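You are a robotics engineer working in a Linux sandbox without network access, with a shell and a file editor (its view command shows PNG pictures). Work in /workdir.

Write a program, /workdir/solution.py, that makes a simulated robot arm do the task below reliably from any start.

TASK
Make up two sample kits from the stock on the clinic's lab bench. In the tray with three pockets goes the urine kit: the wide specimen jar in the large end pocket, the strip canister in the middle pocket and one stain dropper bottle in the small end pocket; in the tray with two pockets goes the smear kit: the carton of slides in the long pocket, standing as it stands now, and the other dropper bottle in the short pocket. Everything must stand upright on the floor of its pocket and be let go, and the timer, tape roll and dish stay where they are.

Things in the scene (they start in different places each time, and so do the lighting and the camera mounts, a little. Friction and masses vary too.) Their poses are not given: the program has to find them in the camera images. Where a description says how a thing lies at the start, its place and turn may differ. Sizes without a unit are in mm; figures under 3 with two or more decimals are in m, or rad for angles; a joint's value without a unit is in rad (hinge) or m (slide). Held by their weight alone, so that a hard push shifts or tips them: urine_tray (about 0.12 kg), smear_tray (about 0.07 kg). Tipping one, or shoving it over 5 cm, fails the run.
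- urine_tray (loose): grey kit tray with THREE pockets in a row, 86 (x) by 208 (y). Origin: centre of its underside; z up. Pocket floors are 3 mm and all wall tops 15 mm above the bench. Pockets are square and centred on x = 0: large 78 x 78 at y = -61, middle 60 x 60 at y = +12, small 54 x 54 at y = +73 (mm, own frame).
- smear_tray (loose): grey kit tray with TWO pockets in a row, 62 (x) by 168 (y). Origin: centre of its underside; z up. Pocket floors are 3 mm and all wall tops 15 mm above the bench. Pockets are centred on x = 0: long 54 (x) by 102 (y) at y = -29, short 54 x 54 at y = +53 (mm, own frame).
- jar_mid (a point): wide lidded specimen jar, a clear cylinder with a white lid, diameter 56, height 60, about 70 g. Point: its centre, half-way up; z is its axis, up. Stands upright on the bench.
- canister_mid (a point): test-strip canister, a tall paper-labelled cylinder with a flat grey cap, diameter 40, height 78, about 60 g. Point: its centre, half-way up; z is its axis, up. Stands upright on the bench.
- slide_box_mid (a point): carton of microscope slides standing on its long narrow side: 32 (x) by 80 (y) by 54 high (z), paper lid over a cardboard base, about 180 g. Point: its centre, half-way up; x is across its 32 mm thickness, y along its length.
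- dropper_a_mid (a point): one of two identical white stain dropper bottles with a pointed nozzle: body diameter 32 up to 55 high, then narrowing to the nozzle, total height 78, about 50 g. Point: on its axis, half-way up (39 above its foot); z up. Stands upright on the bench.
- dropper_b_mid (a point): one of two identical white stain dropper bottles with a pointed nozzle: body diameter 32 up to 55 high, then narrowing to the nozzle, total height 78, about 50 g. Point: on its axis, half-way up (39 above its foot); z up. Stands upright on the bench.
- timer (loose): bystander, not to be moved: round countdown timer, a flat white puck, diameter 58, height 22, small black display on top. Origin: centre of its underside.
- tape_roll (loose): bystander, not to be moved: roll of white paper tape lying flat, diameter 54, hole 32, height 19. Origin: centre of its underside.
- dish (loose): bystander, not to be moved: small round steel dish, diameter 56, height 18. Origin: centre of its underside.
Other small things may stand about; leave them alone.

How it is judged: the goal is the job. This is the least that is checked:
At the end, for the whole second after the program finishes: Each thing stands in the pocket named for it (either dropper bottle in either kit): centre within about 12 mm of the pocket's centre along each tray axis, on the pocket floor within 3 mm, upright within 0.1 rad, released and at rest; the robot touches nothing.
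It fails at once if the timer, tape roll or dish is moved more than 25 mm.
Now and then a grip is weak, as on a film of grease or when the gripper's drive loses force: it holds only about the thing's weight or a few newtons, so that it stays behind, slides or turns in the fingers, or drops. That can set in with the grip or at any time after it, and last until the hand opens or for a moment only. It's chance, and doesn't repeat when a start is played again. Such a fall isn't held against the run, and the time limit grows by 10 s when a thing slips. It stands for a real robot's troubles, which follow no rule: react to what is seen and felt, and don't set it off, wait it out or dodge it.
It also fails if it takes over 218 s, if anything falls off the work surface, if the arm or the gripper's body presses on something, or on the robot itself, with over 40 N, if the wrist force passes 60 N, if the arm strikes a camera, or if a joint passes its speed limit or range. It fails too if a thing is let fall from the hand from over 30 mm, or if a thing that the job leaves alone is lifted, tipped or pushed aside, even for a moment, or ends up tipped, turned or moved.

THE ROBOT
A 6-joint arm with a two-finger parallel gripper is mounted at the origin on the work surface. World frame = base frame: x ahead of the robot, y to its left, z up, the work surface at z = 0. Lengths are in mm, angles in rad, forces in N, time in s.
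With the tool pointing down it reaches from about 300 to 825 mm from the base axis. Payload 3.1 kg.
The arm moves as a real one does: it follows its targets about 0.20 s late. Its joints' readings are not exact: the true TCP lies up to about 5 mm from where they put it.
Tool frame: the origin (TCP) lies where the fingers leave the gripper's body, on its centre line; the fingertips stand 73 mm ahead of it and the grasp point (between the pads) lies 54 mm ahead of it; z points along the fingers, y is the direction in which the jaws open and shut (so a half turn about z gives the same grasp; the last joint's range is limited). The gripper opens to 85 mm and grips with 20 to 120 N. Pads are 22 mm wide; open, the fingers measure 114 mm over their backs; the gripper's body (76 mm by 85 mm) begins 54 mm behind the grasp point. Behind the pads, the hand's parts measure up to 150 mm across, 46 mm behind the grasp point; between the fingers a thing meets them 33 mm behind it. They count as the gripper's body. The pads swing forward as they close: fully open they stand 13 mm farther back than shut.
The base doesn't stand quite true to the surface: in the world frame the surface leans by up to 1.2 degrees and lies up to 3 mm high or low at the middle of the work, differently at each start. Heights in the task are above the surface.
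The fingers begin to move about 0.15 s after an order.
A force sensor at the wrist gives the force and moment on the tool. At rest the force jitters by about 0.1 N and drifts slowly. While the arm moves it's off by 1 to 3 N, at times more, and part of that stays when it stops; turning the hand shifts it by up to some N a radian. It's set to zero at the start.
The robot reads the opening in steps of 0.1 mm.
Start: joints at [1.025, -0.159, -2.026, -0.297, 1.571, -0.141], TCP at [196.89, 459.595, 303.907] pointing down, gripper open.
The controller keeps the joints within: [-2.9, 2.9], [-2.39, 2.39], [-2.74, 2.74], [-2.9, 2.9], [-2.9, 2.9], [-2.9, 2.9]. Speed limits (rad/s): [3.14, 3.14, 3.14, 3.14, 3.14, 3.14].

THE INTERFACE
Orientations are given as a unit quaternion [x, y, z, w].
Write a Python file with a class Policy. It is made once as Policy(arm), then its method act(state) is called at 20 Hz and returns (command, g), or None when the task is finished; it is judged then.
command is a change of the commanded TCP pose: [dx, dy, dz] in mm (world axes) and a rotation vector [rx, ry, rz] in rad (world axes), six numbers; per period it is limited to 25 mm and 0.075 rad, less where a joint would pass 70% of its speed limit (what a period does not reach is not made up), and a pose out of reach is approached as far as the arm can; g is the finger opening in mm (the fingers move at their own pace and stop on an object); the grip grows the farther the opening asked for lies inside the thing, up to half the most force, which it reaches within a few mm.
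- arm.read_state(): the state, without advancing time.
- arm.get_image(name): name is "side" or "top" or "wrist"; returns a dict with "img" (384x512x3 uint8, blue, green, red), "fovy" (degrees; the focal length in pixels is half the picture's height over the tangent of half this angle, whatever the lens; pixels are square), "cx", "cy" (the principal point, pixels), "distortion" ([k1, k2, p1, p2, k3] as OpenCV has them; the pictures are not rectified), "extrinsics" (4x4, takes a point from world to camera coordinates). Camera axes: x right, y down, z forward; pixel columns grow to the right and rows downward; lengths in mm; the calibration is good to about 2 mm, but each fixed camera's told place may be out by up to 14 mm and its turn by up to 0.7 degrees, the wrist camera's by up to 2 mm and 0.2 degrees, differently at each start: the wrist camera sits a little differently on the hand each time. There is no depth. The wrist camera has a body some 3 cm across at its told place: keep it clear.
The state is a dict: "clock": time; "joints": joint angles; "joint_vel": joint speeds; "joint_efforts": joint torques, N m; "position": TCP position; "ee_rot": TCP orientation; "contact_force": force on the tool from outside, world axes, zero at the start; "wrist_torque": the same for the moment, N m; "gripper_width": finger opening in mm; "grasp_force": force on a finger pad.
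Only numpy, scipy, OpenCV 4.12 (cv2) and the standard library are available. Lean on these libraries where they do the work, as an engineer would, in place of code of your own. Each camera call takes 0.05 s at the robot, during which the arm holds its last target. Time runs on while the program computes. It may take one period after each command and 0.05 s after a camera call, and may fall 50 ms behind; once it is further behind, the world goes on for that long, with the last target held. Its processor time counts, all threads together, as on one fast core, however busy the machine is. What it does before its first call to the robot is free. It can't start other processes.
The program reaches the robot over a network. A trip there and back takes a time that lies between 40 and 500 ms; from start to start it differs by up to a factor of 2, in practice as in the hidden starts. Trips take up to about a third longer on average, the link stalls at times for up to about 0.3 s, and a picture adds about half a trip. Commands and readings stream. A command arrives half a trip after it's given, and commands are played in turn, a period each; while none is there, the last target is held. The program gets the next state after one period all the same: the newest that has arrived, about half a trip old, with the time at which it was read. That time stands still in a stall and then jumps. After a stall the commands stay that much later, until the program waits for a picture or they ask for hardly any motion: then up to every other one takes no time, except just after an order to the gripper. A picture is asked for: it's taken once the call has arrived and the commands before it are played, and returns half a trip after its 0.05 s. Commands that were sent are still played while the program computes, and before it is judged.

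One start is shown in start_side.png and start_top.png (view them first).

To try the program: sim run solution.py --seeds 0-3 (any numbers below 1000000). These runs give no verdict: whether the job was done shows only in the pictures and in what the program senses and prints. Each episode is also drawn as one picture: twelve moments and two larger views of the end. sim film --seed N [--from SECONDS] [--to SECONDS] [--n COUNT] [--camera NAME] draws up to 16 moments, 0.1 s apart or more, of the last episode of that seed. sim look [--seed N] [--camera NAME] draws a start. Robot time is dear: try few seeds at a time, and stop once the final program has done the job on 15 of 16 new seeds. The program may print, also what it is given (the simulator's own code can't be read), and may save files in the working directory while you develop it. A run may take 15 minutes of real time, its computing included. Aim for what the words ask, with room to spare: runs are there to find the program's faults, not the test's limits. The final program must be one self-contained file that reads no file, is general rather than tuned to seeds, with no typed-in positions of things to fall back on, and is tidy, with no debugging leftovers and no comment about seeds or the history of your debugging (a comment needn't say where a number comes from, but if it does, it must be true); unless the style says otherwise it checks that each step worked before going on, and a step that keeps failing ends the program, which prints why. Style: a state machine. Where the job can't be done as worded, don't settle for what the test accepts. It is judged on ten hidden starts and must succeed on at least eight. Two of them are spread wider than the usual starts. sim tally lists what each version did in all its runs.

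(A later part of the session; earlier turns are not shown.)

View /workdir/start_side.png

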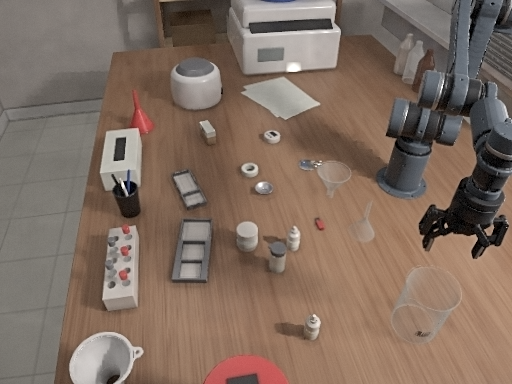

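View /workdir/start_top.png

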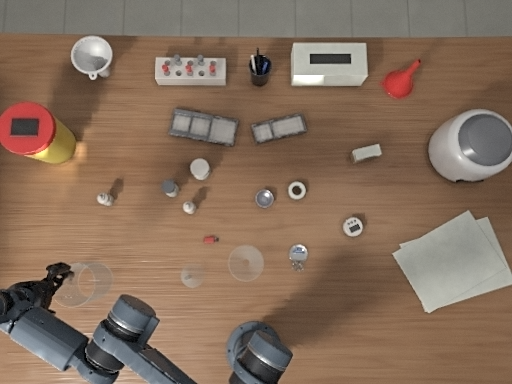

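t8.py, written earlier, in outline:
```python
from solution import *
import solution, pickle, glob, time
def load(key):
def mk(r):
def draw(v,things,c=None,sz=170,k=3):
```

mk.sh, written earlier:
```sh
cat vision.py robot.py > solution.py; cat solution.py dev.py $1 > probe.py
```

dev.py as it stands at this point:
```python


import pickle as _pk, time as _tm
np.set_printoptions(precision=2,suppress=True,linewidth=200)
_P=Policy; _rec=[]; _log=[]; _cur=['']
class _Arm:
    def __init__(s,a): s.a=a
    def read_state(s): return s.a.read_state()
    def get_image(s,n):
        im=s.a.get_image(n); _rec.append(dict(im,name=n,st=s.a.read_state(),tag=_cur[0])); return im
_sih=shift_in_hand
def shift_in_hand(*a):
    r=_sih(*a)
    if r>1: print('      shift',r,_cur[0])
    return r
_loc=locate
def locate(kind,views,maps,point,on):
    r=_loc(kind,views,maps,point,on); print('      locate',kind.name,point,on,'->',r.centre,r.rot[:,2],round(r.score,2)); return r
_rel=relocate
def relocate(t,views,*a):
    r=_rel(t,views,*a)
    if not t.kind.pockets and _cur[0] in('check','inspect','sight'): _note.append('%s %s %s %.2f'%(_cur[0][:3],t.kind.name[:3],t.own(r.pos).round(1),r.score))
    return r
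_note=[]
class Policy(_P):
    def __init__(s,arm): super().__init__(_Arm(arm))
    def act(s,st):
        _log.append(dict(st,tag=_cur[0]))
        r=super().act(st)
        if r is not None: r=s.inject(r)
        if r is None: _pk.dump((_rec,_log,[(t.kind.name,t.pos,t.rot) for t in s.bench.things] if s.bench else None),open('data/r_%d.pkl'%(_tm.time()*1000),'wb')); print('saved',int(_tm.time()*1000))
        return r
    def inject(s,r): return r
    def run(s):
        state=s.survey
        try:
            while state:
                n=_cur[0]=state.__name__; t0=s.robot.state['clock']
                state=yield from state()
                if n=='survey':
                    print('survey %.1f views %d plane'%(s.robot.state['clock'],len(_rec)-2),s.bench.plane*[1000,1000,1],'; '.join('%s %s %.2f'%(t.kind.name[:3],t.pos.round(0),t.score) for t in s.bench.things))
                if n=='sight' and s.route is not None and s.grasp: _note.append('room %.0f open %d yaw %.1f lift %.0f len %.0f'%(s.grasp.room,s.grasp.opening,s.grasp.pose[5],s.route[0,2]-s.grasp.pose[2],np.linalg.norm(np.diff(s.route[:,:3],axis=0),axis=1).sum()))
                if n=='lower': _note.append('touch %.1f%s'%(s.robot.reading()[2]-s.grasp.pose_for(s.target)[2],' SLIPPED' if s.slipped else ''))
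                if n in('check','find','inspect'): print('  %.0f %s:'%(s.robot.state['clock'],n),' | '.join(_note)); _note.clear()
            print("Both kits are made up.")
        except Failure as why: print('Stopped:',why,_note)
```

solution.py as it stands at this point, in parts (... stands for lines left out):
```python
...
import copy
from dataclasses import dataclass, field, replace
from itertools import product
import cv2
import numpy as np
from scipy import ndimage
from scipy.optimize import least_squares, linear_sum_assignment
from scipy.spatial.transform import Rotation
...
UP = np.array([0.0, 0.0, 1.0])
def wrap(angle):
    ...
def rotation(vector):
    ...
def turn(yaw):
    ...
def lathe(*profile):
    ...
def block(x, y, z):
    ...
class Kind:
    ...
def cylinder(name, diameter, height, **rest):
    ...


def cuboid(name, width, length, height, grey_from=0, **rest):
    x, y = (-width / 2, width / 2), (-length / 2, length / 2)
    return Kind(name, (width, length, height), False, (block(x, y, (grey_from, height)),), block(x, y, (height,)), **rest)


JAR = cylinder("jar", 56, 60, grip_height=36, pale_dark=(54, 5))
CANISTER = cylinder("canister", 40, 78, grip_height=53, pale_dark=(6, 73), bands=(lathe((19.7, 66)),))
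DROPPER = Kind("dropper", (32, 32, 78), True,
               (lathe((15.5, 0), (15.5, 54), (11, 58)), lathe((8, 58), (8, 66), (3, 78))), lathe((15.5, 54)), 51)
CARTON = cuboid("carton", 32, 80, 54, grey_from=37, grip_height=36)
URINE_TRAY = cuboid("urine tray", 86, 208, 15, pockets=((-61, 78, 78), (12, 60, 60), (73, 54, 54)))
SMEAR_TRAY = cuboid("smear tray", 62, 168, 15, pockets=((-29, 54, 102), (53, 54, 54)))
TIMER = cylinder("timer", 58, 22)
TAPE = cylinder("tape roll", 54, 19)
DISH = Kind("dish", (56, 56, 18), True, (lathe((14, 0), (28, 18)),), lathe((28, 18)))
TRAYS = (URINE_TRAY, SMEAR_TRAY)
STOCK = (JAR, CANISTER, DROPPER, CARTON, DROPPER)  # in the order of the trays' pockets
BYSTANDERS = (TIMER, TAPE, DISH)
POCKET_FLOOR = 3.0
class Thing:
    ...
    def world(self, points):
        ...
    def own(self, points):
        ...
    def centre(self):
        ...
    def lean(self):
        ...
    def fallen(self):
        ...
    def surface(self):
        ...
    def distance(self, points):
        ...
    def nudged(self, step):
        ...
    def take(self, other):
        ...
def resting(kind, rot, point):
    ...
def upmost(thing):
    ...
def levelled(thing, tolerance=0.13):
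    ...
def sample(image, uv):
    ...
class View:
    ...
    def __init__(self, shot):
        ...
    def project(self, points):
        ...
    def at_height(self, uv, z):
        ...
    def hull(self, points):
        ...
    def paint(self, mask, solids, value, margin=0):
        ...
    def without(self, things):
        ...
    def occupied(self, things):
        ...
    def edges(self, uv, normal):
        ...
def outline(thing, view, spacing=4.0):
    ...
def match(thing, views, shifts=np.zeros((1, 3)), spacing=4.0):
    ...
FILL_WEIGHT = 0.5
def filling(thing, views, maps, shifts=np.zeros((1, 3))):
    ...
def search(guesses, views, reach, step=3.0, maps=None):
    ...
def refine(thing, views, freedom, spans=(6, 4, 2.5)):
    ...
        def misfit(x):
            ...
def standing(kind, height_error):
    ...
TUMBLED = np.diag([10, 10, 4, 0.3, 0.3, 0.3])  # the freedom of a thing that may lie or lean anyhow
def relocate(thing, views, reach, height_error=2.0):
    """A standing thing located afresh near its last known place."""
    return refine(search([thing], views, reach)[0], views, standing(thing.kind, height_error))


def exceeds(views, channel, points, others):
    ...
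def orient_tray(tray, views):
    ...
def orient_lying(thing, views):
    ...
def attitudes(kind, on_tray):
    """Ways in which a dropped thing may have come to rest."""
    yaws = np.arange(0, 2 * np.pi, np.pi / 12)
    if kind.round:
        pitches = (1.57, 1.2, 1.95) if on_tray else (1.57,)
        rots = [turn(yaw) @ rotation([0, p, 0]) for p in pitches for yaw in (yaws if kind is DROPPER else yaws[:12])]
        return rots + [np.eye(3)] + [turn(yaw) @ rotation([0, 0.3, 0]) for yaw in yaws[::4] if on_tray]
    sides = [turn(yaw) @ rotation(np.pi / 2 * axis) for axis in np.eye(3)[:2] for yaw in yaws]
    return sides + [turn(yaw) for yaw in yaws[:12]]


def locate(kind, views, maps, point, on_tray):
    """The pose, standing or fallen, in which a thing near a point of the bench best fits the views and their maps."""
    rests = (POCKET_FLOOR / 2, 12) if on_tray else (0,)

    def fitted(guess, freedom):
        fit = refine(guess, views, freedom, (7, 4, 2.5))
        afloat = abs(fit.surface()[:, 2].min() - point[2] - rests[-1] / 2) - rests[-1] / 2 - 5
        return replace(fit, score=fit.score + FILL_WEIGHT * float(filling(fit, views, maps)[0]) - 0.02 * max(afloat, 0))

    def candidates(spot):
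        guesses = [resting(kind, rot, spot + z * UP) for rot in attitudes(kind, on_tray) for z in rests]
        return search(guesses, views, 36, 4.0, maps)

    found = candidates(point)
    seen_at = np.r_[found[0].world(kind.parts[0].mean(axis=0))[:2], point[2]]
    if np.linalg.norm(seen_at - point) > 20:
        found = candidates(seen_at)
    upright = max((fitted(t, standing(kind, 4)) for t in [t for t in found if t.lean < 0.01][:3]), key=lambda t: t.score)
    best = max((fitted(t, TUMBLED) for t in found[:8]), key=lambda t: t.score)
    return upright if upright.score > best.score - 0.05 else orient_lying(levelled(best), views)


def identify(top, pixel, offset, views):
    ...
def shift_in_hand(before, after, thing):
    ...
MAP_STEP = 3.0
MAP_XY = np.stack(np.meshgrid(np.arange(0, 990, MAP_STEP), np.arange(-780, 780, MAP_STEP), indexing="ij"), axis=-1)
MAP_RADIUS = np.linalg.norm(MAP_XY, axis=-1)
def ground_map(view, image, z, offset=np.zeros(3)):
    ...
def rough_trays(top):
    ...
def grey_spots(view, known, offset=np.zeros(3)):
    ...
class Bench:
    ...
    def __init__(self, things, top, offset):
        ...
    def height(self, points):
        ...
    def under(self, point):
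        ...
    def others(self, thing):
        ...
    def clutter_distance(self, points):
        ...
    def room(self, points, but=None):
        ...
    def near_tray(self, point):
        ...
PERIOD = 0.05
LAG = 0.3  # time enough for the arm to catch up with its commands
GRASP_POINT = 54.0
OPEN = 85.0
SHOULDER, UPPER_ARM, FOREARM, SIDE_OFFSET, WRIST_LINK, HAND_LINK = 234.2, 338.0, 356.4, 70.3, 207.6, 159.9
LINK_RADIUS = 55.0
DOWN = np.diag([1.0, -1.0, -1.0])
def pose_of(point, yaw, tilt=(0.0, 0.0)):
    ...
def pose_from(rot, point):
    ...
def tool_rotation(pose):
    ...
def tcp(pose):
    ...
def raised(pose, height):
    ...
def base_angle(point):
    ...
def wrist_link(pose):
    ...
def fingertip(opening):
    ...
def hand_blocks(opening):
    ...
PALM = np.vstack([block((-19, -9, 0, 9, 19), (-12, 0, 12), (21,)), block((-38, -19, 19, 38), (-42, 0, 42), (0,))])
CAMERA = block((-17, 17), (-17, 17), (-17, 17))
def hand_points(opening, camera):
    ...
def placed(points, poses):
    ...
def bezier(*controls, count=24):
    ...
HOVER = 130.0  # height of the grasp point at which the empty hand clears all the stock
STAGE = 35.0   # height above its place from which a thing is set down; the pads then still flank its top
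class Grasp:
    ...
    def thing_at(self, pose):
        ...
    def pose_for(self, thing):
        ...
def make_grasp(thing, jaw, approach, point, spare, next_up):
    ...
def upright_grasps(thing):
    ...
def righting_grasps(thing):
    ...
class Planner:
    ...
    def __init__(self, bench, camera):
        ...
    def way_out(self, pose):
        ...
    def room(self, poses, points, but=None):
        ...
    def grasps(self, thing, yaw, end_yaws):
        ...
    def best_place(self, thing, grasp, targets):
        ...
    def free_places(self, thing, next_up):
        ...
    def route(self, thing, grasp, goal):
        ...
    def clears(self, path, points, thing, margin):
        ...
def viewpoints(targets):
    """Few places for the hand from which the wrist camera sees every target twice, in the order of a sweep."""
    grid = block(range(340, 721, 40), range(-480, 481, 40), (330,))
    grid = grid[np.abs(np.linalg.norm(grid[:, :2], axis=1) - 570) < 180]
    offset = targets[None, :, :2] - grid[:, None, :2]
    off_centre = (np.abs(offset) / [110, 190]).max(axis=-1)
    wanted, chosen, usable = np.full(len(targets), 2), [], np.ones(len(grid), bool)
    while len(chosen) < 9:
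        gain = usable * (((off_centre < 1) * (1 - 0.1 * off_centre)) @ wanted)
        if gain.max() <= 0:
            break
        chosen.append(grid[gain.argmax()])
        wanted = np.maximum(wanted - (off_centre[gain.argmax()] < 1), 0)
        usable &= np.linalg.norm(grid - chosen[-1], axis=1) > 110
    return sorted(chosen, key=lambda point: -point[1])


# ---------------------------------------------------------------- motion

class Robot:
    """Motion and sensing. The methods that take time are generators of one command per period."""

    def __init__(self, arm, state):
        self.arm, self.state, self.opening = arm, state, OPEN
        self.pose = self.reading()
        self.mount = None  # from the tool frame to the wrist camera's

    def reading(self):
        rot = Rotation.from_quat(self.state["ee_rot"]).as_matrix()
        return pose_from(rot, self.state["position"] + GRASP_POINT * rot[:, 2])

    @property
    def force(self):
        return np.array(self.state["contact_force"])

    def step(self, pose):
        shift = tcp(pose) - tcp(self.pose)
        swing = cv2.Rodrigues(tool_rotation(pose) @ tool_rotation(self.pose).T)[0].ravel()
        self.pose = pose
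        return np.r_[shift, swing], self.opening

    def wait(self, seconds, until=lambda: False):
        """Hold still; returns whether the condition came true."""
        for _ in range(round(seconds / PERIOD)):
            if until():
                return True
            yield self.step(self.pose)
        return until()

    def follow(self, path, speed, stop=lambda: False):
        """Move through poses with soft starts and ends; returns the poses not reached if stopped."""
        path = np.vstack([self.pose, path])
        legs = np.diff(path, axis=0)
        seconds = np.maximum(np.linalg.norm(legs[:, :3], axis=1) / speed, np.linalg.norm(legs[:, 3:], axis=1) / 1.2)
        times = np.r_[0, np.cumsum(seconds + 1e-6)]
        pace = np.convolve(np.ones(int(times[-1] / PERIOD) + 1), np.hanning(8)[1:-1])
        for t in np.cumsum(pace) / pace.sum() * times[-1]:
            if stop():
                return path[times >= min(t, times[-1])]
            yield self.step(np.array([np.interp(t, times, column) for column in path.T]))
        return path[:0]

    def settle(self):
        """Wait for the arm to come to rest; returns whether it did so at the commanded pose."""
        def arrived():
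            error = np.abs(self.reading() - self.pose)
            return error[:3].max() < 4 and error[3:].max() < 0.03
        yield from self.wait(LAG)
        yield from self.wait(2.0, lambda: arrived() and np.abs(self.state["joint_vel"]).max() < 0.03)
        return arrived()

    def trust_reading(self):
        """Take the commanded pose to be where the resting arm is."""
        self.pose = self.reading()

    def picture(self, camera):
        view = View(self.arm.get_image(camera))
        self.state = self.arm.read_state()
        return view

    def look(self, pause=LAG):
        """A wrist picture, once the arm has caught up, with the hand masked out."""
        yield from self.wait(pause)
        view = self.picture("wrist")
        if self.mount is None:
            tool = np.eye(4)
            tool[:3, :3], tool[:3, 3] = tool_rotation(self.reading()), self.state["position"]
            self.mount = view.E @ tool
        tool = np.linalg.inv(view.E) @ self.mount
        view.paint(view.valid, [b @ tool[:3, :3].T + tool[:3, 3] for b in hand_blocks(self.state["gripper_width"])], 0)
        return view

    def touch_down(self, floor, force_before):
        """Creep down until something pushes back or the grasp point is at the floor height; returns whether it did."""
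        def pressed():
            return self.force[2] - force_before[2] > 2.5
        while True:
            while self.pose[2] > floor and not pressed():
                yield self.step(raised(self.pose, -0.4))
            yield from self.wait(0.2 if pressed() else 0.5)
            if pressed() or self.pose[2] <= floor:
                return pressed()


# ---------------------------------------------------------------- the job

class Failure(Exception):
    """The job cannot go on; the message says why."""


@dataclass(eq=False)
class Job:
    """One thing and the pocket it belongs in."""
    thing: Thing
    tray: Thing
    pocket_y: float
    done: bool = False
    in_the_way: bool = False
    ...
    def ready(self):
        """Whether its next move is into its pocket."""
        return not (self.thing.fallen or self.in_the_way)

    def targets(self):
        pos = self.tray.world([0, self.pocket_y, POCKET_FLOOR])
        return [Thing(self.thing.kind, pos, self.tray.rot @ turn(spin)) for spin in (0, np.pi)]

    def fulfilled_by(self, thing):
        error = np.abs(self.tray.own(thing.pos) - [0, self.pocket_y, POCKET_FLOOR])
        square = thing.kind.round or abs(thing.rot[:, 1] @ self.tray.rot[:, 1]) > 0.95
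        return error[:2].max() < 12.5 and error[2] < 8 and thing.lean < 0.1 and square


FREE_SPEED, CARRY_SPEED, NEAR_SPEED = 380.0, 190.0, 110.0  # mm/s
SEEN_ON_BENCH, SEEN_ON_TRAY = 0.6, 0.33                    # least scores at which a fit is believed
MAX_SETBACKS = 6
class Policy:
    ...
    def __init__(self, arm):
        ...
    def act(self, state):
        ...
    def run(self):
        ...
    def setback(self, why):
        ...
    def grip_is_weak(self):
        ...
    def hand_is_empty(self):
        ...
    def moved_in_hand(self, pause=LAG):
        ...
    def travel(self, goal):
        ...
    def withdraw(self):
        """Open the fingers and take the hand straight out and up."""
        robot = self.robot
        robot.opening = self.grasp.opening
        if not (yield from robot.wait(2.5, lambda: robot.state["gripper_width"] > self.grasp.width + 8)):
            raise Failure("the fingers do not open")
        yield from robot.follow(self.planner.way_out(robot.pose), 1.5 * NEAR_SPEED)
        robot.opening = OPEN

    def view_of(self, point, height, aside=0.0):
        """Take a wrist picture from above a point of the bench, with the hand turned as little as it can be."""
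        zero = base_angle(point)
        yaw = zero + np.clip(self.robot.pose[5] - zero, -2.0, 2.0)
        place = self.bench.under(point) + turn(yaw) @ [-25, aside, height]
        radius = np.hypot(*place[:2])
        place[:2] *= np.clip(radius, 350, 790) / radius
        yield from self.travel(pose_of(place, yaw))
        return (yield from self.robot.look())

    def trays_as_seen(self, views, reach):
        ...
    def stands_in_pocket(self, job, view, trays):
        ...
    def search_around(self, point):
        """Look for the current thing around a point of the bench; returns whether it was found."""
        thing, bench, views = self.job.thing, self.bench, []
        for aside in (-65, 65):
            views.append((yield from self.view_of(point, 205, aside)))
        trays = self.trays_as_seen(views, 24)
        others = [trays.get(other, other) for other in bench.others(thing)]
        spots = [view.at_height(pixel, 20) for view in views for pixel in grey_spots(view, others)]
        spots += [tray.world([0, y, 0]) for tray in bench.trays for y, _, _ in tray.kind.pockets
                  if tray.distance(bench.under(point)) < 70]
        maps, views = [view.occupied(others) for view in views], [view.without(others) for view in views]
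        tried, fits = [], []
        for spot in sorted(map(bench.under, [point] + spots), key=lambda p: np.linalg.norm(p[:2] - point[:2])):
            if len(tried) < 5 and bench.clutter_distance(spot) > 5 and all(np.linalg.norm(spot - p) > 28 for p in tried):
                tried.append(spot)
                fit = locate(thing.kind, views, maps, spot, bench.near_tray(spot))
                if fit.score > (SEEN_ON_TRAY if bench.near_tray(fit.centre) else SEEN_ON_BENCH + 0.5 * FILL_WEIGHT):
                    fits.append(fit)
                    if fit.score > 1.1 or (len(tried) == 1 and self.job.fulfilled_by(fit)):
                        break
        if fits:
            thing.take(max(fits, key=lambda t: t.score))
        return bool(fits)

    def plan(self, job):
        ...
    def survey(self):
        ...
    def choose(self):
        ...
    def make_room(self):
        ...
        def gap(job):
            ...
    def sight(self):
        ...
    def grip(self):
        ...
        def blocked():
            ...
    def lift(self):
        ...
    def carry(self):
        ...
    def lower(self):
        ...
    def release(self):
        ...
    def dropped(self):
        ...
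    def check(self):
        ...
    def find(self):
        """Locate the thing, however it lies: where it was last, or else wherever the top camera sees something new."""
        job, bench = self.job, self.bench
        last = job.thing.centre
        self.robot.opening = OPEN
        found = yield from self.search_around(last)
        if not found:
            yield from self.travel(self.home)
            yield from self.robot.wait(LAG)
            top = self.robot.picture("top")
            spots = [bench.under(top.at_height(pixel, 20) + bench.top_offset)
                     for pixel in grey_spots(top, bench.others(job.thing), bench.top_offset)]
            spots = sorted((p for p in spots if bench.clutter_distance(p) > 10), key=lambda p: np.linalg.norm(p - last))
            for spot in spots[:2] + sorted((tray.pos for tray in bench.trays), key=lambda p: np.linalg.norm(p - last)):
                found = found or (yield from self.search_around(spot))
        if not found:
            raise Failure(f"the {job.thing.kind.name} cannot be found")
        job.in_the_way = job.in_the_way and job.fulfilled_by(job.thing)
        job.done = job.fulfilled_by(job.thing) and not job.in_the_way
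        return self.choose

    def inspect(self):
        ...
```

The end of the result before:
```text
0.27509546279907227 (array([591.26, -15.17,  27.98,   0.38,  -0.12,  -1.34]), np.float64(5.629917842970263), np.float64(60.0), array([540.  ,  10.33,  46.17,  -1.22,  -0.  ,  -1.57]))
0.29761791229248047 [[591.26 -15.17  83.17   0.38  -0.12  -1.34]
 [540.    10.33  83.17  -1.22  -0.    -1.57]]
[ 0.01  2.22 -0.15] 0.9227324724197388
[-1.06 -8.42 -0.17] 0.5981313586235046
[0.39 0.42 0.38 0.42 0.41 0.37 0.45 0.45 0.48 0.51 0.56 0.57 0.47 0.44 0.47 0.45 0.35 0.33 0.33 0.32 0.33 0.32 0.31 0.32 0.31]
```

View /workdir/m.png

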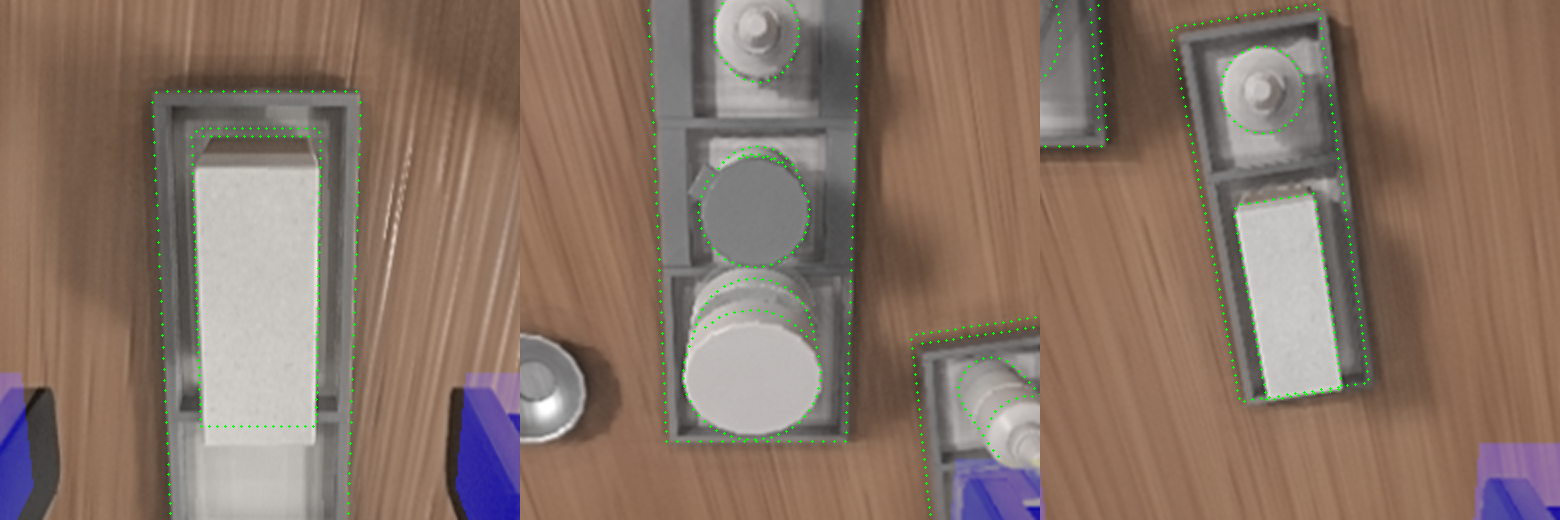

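```bash
cd /workdir; cat > t9.py <<'E'
from t8 import *
rec,log,T=load(1799222935826); P=policy(rec,T)
V=[mk(r) for r in rec if r['tag']=='find' and 95<r['st']['clock']<101]
jar=T[2]; P.bench.things=[T[0],T[1],jar,T[4],T[6]]
tr=P.trays_as_seen(V,24); O=[tr.get(t,t) for t in P.bench.others(jar)]
W=[v.without(O) for v in V]; M=[v.occupied(O) for v in V]
f=locate(JAR,W,M,P.bench.under(jar.pos),True); print(tr[T[0]].own(f.pos),f.rot[:,2],f.score)
out=[draw(v,[f],sz=130,k=4) for v in V]
for views in (W,V):
  u=refine(f,views,standing(JAR,1)); print('up',tr[T[0]].own(u.pos),u.score)
  for a in np.arange(4)*np.pi/2:
    g=resting(JAR,T[0].rot@turn(a)@rotation([0.21,0,0]),np.r_[f.centre[:2],tr[T[0]].pos[2]+3])
    g=refine(search([g],views,9,1.5)[0],views,np.diag([5,5,1,.05,.05,.01])); print(tr[T[0]].own(g.pos),g.rot[:,2]@T[0].rot,g.score)
    if a==0 and views is W: out+=[draw(v,[g],sz=130,k=4) for v in V]
cv2.imwrite('m.png',np.hstack(out))
E
OMP_NUM_THREADS=1 python3 t9.py; sim film --seed 15 --from 176 --to 177 --n 1 --camera side
```

View /workdir/m.png

```text
[ -1.88 -51.2    5.62] [0. 0. 1.] 0.4187355604954064
up [ -1.95 -51.29   5.34] 0.4155612140893936
[ -1.98 -38.25   8.87] [ 0.01 -0.26  0.97] 0.42474378645420074
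[-10.57 -50.88   8.43] [0.18 0.01 0.98] 0.3632853329181671
[ -3.92 -61.81   8.23] [0.05 0.21 0.98] 0.3921130746603012
[  9.25 -52.03   8.84] [-0.22  0.02  0.98] 0.4268481731414795
up [ -1.24 -51.18   5.95] 0.4791356325149536
[ -1.95 -38.22   9.09] [ 0.01 -0.26  0.97] 0.5484999865293503
[-12.4  -51.58   9.01] [0.22 0.02 0.97] 0.5219027101993561
[ -3.03 -62.64   8.15] [0.04 0.22 0.97] 0.4783611446619034
[  9.09 -51.88   8.94] [-0.2   0.02  0.98] 0.546388179063797
picture: /workdir/pics/part_0_15.png
```

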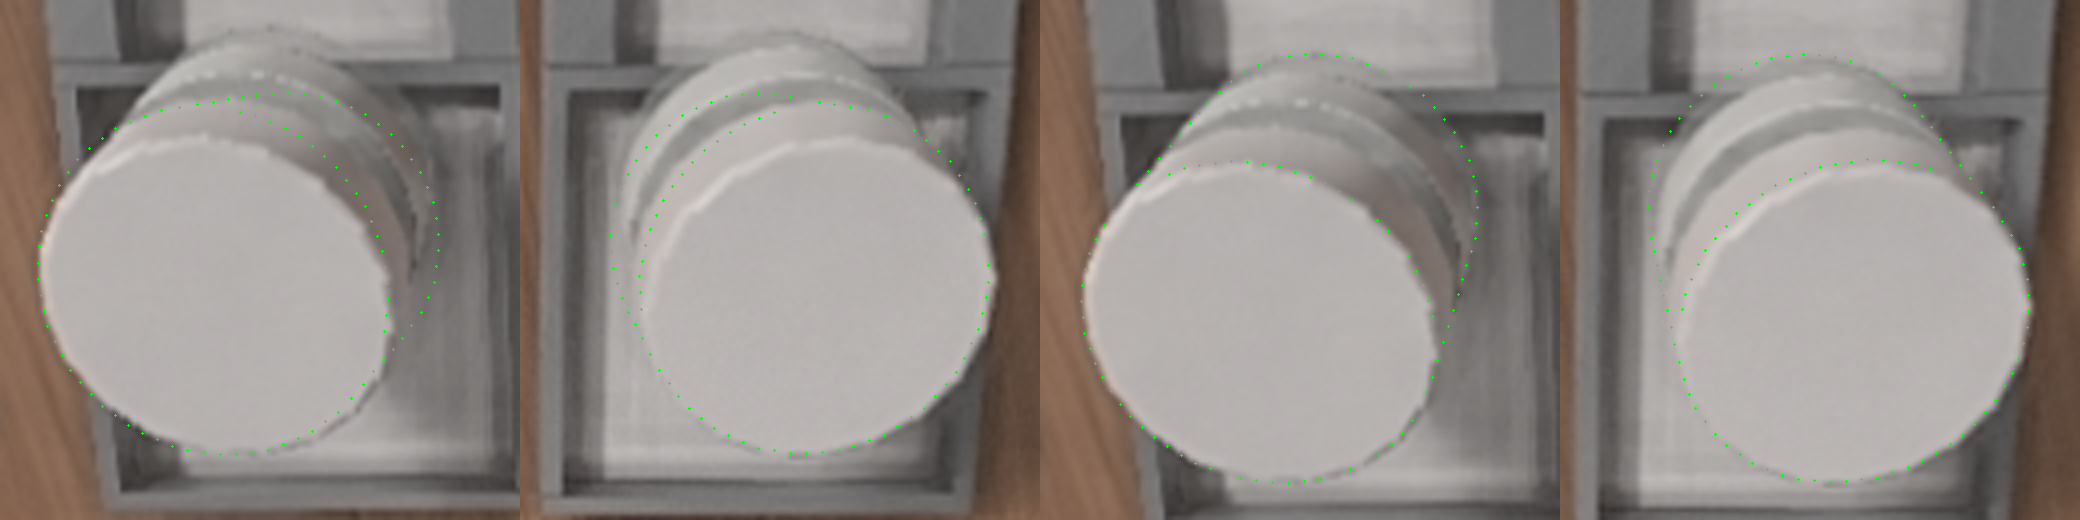

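```bash
cd /workdir; cat > t10.py <<'E'
from t8 import *
rec,log=pickle.load(open(sorted(glob.glob('data/v2_*'))[-1],'rb'))
F=[r for r in rec if r['tag'].startswith('find')]
def prof(kind,V,p):
    t=locate(kind,V,[v.occupied([]) for v in V],np.array(p,float),False)
    for v in V:
        z=np.arange(-3,kind.size[2]+3,.5); P=t.world(np.c_[0*z,0*z,z])+UP*kind.size[0]/2
        L=sample(v.light,v.project(P)); d=np.gradient(L)
        i=[k for k in range(1,len(z)-1) if abs(d[k])>=abs(d[k-1]) and abs(d[k])>abs(d[k+1]) and abs(d[k])>.012]
        print(kind.name,[(float(z[k]),round(float(d[k]),2)) for k in i])
prof(JAR,[mk(r) for r in F[0:2]],[419,136,-1]); prof(DROPPER,[mk(r) for r in F[4:6]],[479,326,1])
rec,log,T=load(1799222860369)
prof(CANISTER,[mk(r) for r in rec if r['tag']=='find' and 96<r['st']['clock']<99],[592,-11,-1.3])
E
OMP_NUM_THREADS=1 python3 t10.py
```

```text
jar [(-1.0, -0.02), (1.0, 0.05), (14.5, 0.05), (30.0, -0.06), (33.5, -0.01), (39.5, -0.01), (41.5, 0.1), (60.0, -0.16)]
jar [(0.5, 0.05), (14.0, 0.08), (29.5, -0.08), (32.5, 0.02), (38.5, -0.05), (39.5, -0.05), (41.5, 0.18), (60.0, -0.14)]
dropper [(-1.0, 0.13), (13.0, -0.03), (33.0, -0.02), (35.5, 0.03), (53.5, -0.02), (58.5, 0.02), (64.5, 0.01), (71.0, -0.13), (75.0, 0.01)]
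dropper [(-2.0, -0.02), (0.5, 0.21), (14.0, -0.03), (15.5, 0.01), (34.0, -0.02), (36.0, 0.03), (55.0, -0.04), (59.0, -0.02), (60.5, 0.1), (68.0, -0.07), (69.0, 0.02), (77.5, -0.12)]
canister [(-2.0, -0.02), (0.0, 0.18), (40.0, -0.01), (62.0, -0.29), (64.5, 0.19), (66.5, -0.02), (78.0, -0.09), (80.0, 0.03)]
canister [(-2.5, -0.01), (0.0, 0.17), (61.5, -0.24), (64.0, 0.17), (76.5, -0.06)]
```

```bash
cd /workdir; cp solution.py old.py; python3 - <<'E'
def sub(s,a,b):
    assert s.count(a)==1,(s.count(a),a); return s.replace(a,b)
s=open('vision.py').read()
s=sub(s,"pale_dark=(54, 5))","pale_dark=(54, 5), bands=(lathe((27.7, 30)), lathe((27.7, 41))))")
s=sub(s,"lathe((19.7, 66))","lathe((19.7, 63))")
s=sub(s,"lathe((15.5, 54)), 51)","lathe((15.5, 54)),\n               grip_height=51, bands=(lathe((15.5, 35)),))")
s=sub(s,"        return rots + [np.eye(3)] + [turn(yaw) @ rotation([0, 0.3, 0]) for yaw in yaws[::4] if on_tray]\n","        on_wall = rotation([0, 12 / kind.size[0], 0])\n        return rots + [np.eye(3)] + [turn(yaw) @ on_wall for yaw in yaws[::3] if on_tray]\n")
s=sub(s,"    return sides + [turn(yaw) for yaw in yaws[:12]]","    leans = [(0, 0, 0)] + ([(0, 0.38, 0), (0, -0.38, 0), (0.17, 0, 0), (-0.17, 0, 0)] if on_tray else [])\n    return sides + [turn(yaw) @ rotation(lean) for yaw in yaws[:12] for lean in leans]")
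s=sub(s,'''    return refine(search([thing], views, reach)[0], views, standing(thing.kind, height_error))''','''    step = min(np.linalg.norm(view.eye - thing.pos) / view.K[0, 0] for view in views) * 2.5
    return refine(search([thing], views, reach, step)[0], views, standing(thing.kind, height_error), (4, 3, 2.5))''')
s=sub(s,'''    best = max((fitted(t, TUMBLED) for t in found[:8]), key=lambda t: t.score)
    return upright if upright.score > best.score - 0.05 else orient_lying(levelled(best), views)''','''    tried = [t for t in found if t.fallen][:7] + [t for t in found if t.lean > 0.01 and not t.fallen][:4]
    best = levelled(max((fitted(t, TUMBLED) for t in tried), key=lambda t: t.score))
    return upright if upright.score > best.score - 0.03 else orient_lying(best, views)''')
s=sub(s,"refine(guess, views, freedom, (7, 4, 2.5))","refine(guess, views, freedom, (5, 3, 2.5))")
open('vision.py','w').write(s)
s=open('robot.py').read()
s=sub(s,'''        yield from robot.follow(self.planner.way_out(robot.pose), 1.5 * NEAR_SPEED)
        robot.opening = OPEN
''','''        yield from robot.follow(self.planner.way_out(robot.pose), 1.5 * NEAR_SPEED)
''')
s=sub(s,'''        yield from self.travel(pose_of(place, yaw))
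''','''        self.robot.opening = OPEN
        yield from self.travel(pose_of(place, yaw))
''')
s=sub(s,"        self.robot.opening = OPEN\n        found =","        found =")
s=sub(s,"for aside in (-65, 65)","for aside in (-80, 80)")
s=sub(s,"    def fulfilled_by(self, thing):","    def fulfilled_by(self, thing, tolerance=12.0):")
s=sub(s,"error[:2].max() < 12.5","error[:2].max() < tolerance")
s=sub(s,'''        job.in_the_way = job.in_the_way and job.fulfilled_by(job.thing)
        job.done = job.fulfilled_by(job.thing) and not job.in_the_way
''','''        # Off-centre in a pocket it might be propped on a wall, which hardly shows: the open bench settles it.
        job.done = job.fulfilled_by(job.thing, 7) and not job.via_bench
        job.via_bench = not job.done and min(tray.distance(job.thing.surface()).min() for tray in bench.trays) < 0
''')
s=s.replace("in_the_way","via_bench")
s=sub(s,"    via_bench: bool = False\n","    via_bench: bool = False  # it is to be put on the open bench first\n")
open('robot.py','w').write(s)
E
sh mk.sh; OMP_NUM_THREADS=1 python3 t9.py; cat > t11.py <<'E'
from t8 import *
import old
for key in (1799222935826,1799222860369,1799222572547,1799222574148):
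    rec,log,T=load(key); P=policy(rec,T)
    for r in rec:
        if r['tag'] in('inspect','check'):
            v=mk(r); tr=P.trays_as_seen([v],9); o=[]
            for t in T[2:7]:
                k=[x for x in T[:2] if x.distance(t.pos)<0]
                if k and outline(t,v)[2]>.9 and (r['tag']=='inspect' or np.linalg.norm((t.pos-v.tcp)[:2])<15):
                    y=min((p[0] for p in k[0].kind.pockets),key=lambda y:abs(y-k[0].own(t.pos)[1]))
                    tg=Job(t,tr[k[0]],y).targets()[0]; tg.kind=t.kind
                    f=relocate(tg,[v.without([tr.get(x,x) for x in T if x is not t])],12,.5); o.append('%s %s %.2f'%(t.kind.name,tg.own(f.pos)[:2],f.score))
            print(r['tag'],o)
    top=View(rec[0]); V=[mk(r) for r in rec[2:] if r['tag']=='survey']; rough=rough_trays(top)
    for px in grey_spots(top,rough):
        f=identify(top,px,P.bench.top_offset,V); print('   ',np.array([x.score for x in f.values()]),max(f.values(),key=lambda t:t.score).pos)
E
OMP_NUM_THREADS=1 python3 t11.py
```

```text
[ -8.8  -55.43   6.39] [0.15 0.05 0.99] 0.442786302883178
up [ -8.84 -55.51   6.25] 0.4387444406747818
[ -1.47 -38.88   8.94] [ 0.01 -0.25  0.97] 0.41868095099925995
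[ -8.35 -49.88   8.54] [ 0.15 -0.01  0.99] 0.3608424961566925
[ -6.15 -61.31   8.34] [0.07 0.19 0.98] 0.37792985141277313
[  9.13 -52.03   8.8 ] [-0.21  0.02  0.98] 0.41253605484962463
up [ -8.21 -55.34   6.82] 0.5304303020238876
[ -1.77 -38.43   9.1 ] [ 0.01 -0.26  0.97] 0.5246796905994415
[-12.11 -50.95   9.08] [0.22 0.01 0.98] 0.4949471950531006
[ -5.5  -61.8    8.22] [0.09 0.21 0.97] 0.4538644254207611
[  8.96 -51.77   9.03] [-0.2   0.02  0.98] 0.5127198994159698
check ['dropper [1.05 1.57] 0.43']
check ['dropper [0.82 3.01] 0.47']
check ['carton [-1.16  2.  ] 0.88']
check ['canister [0.25 1.13] 0.45']
inspect ['jar [-1.87  7.53] 0.37', 'canister [-0.23  2.1 ] 0.49', 'dropper [0.67 3.27] 0.57']
inspect ['dropper [1.22 2.32] 0.51', 'carton [-1.18  1.94] 0.82']
    [0.45 0.39 0.43 0.35 0.65 0.71 0.85] [ 277.5  -132.76  -15.1 ]
    [0.28 0.42 0.88 0.32 0.32 0.42 0.41] [ 374.87 -393.88   -9.8 ]
    [0.28 0.34 0.4  0.97 0.26 0.29 0.29] [390.17 155.73  -4.09]
    [0.35 0.86 0.51 0.33 0.38 0.39 0.34] [398.65 325.47  -4.2 ]
    [0.22 0.36 0.82 0.37 0.25 0.31 0.28] [ 423.67 -127.16   -4.81]
    [0.47 0.4  0.48 0.25 0.82 0.99 1.  ] [ 433.32 -197.2    -8.14]
    [0.43 0.37 0.49 0.31 0.66 0.79 0.99] [442.76  39.12  -2.95]
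    [0.82 0.42 0.37 0.31 0.68 0.55 0.59] [520.67 285.04  -0.24]
    [0.46 0.44 0.47 0.26 0.96 0.92 0.99] [ 548.06 -384.31   -6.72]
check ['dropper [-0.09 -0.92] 0.44']
check ['carton [-1.06 -1.11] 0.75']
check ['dropper [0.49 1.48] 0.48']
    [0.29 0.42 0.82 0.3  0.32 0.35 0.35] [356.41 285.62  -2.91]
    [0.55 0.49 0.45 0.36 0.93 0.93 0.99] [411.85 205.54  -0.91]
    [0.28 0.41 0.87 0.33 0.31 0.41 0.41] [ 426.36 -363.33   -0.07]
    [0.8  0.5  0.43 0.36 0.67 0.58 0.57] [ 486.28 -249.25    0.09]
    [0.57 0.6  0.51 0.31 0.84 0.9  1.  ] [ 512.84 -330.58   -0.19]
    [0.43 0.38 0.47 0.34 0.71 0.99 0.99] [557.44 394.    -6.26]
    [0.31 0.34 0.49 0.98 0.23 0.23 0.24] [ 541.07 -129.44   -1.33]
    [0.41 0.89 0.45 0.34 0.39 0.4  0.41] [559.18 164.54  -1.93]
check ['carton [-0.85  0.14] 0.75']
check ['canister [1.99 1.98] 0.50']
check ['jar [ 1.71 -0.71] 0.57']
check ['dropper [2.66 2.71] 0.55']
check ['dropper [-0.01  1.95] 0.56']
inspect ['carton [-1.    1.24] 0.84', 'dropper [-0.01  1.85] 0.53']
inspect ['jar [1.47 1.64] 0.83', 'canister [0.75 1.69] 0.39', 'dropper [2.86 2.71] 0.53']
    [0.24 0.27 0.2  0.26 0.21 0.21 0.24] [206.33 436.75   2.37]
    [0.23 0.28 0.28 0.3  0.13 0.14 0.14] [236.6  489.53   2.07]
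    [0.51 0.41 0.53 0.41 0.65 0.73 0.92] [ 280.38 -134.89   -7.32]
    [0.45 0.49 0.42 0.32 0.75 0.98 0.97] [386.66 300.09  -1.38]
    [0.25 0.38 0.82 0.27 0.34 0.37 0.37] [447.83  53.12   1.22]
    [0.34 0.37 0.53 0.98 0.27 0.26 0.26] [ 485.13 -235.      1.62]
    [0.3  0.31 0.49 0.98 0.25 0.26 0.27] [ 485.13 -235.      1.62]
    [0.55 0.39 0.53 0.34 0.99 0.91 0.98] [493.86 386.26  -2.65]
    [0.84 0.48 0.47 0.3  0.7  0.61 0.66] [497.07 -62.57   2.07]
    [0.46 0.45 0.4  0.33 0.73 0.77 1.  ] [ 523.98 -400.57    2.52]
    [0.26 0.38 0.85 0.24 0.28 0.35 0.34] [517.43 174.08   0.93]
    [0.33 0.91 0.52 0.31 0.28 0.34 0.32] [538.04  60.38  -0.59]
check ['dropper [ 0.5  -1.07] 0.44']
check ['dropper [-0.27 -0.61] 0.49']
check ['carton [-2.44  5.98] 0.79']
    [0.46 0.41 0.4  0.35 0.61 0.67 0.88] [ 278.94 -135.95   -8.7 ]
    [0.27 0.39 0.89 0.28 0.35 0.4  0.42] [ 314.55 -349.5    -0.06]
    [0.4  0.5  0.43 0.27 0.66 0.97 0.99] [374.25 246.48  -0.73]
    [0.43 0.4  0.44 0.24 0.65 0.75 1.  ] [404.25  25.62   0.91]
    [0.31 0.91 0.48 0.3  0.28 0.31 0.33] [ 463.37 -169.14    0.74]
    [0.48 0.4  0.46 0.26 0.92 0.96 0.99] [473.07 -88.4    3.53]
    [0.23 0.38 0.87 0.28 0.27 0.32 0.34] [490.95 210.8    2.42]
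    [0.38 0.35 0.49 1.   0.35 0.36 0.37] [589.69 376.22   3.68]
    [0.81 0.49 0.44 0.33 0.71 0.62 0.61] [ 630.76 -263.13    0.37]
```

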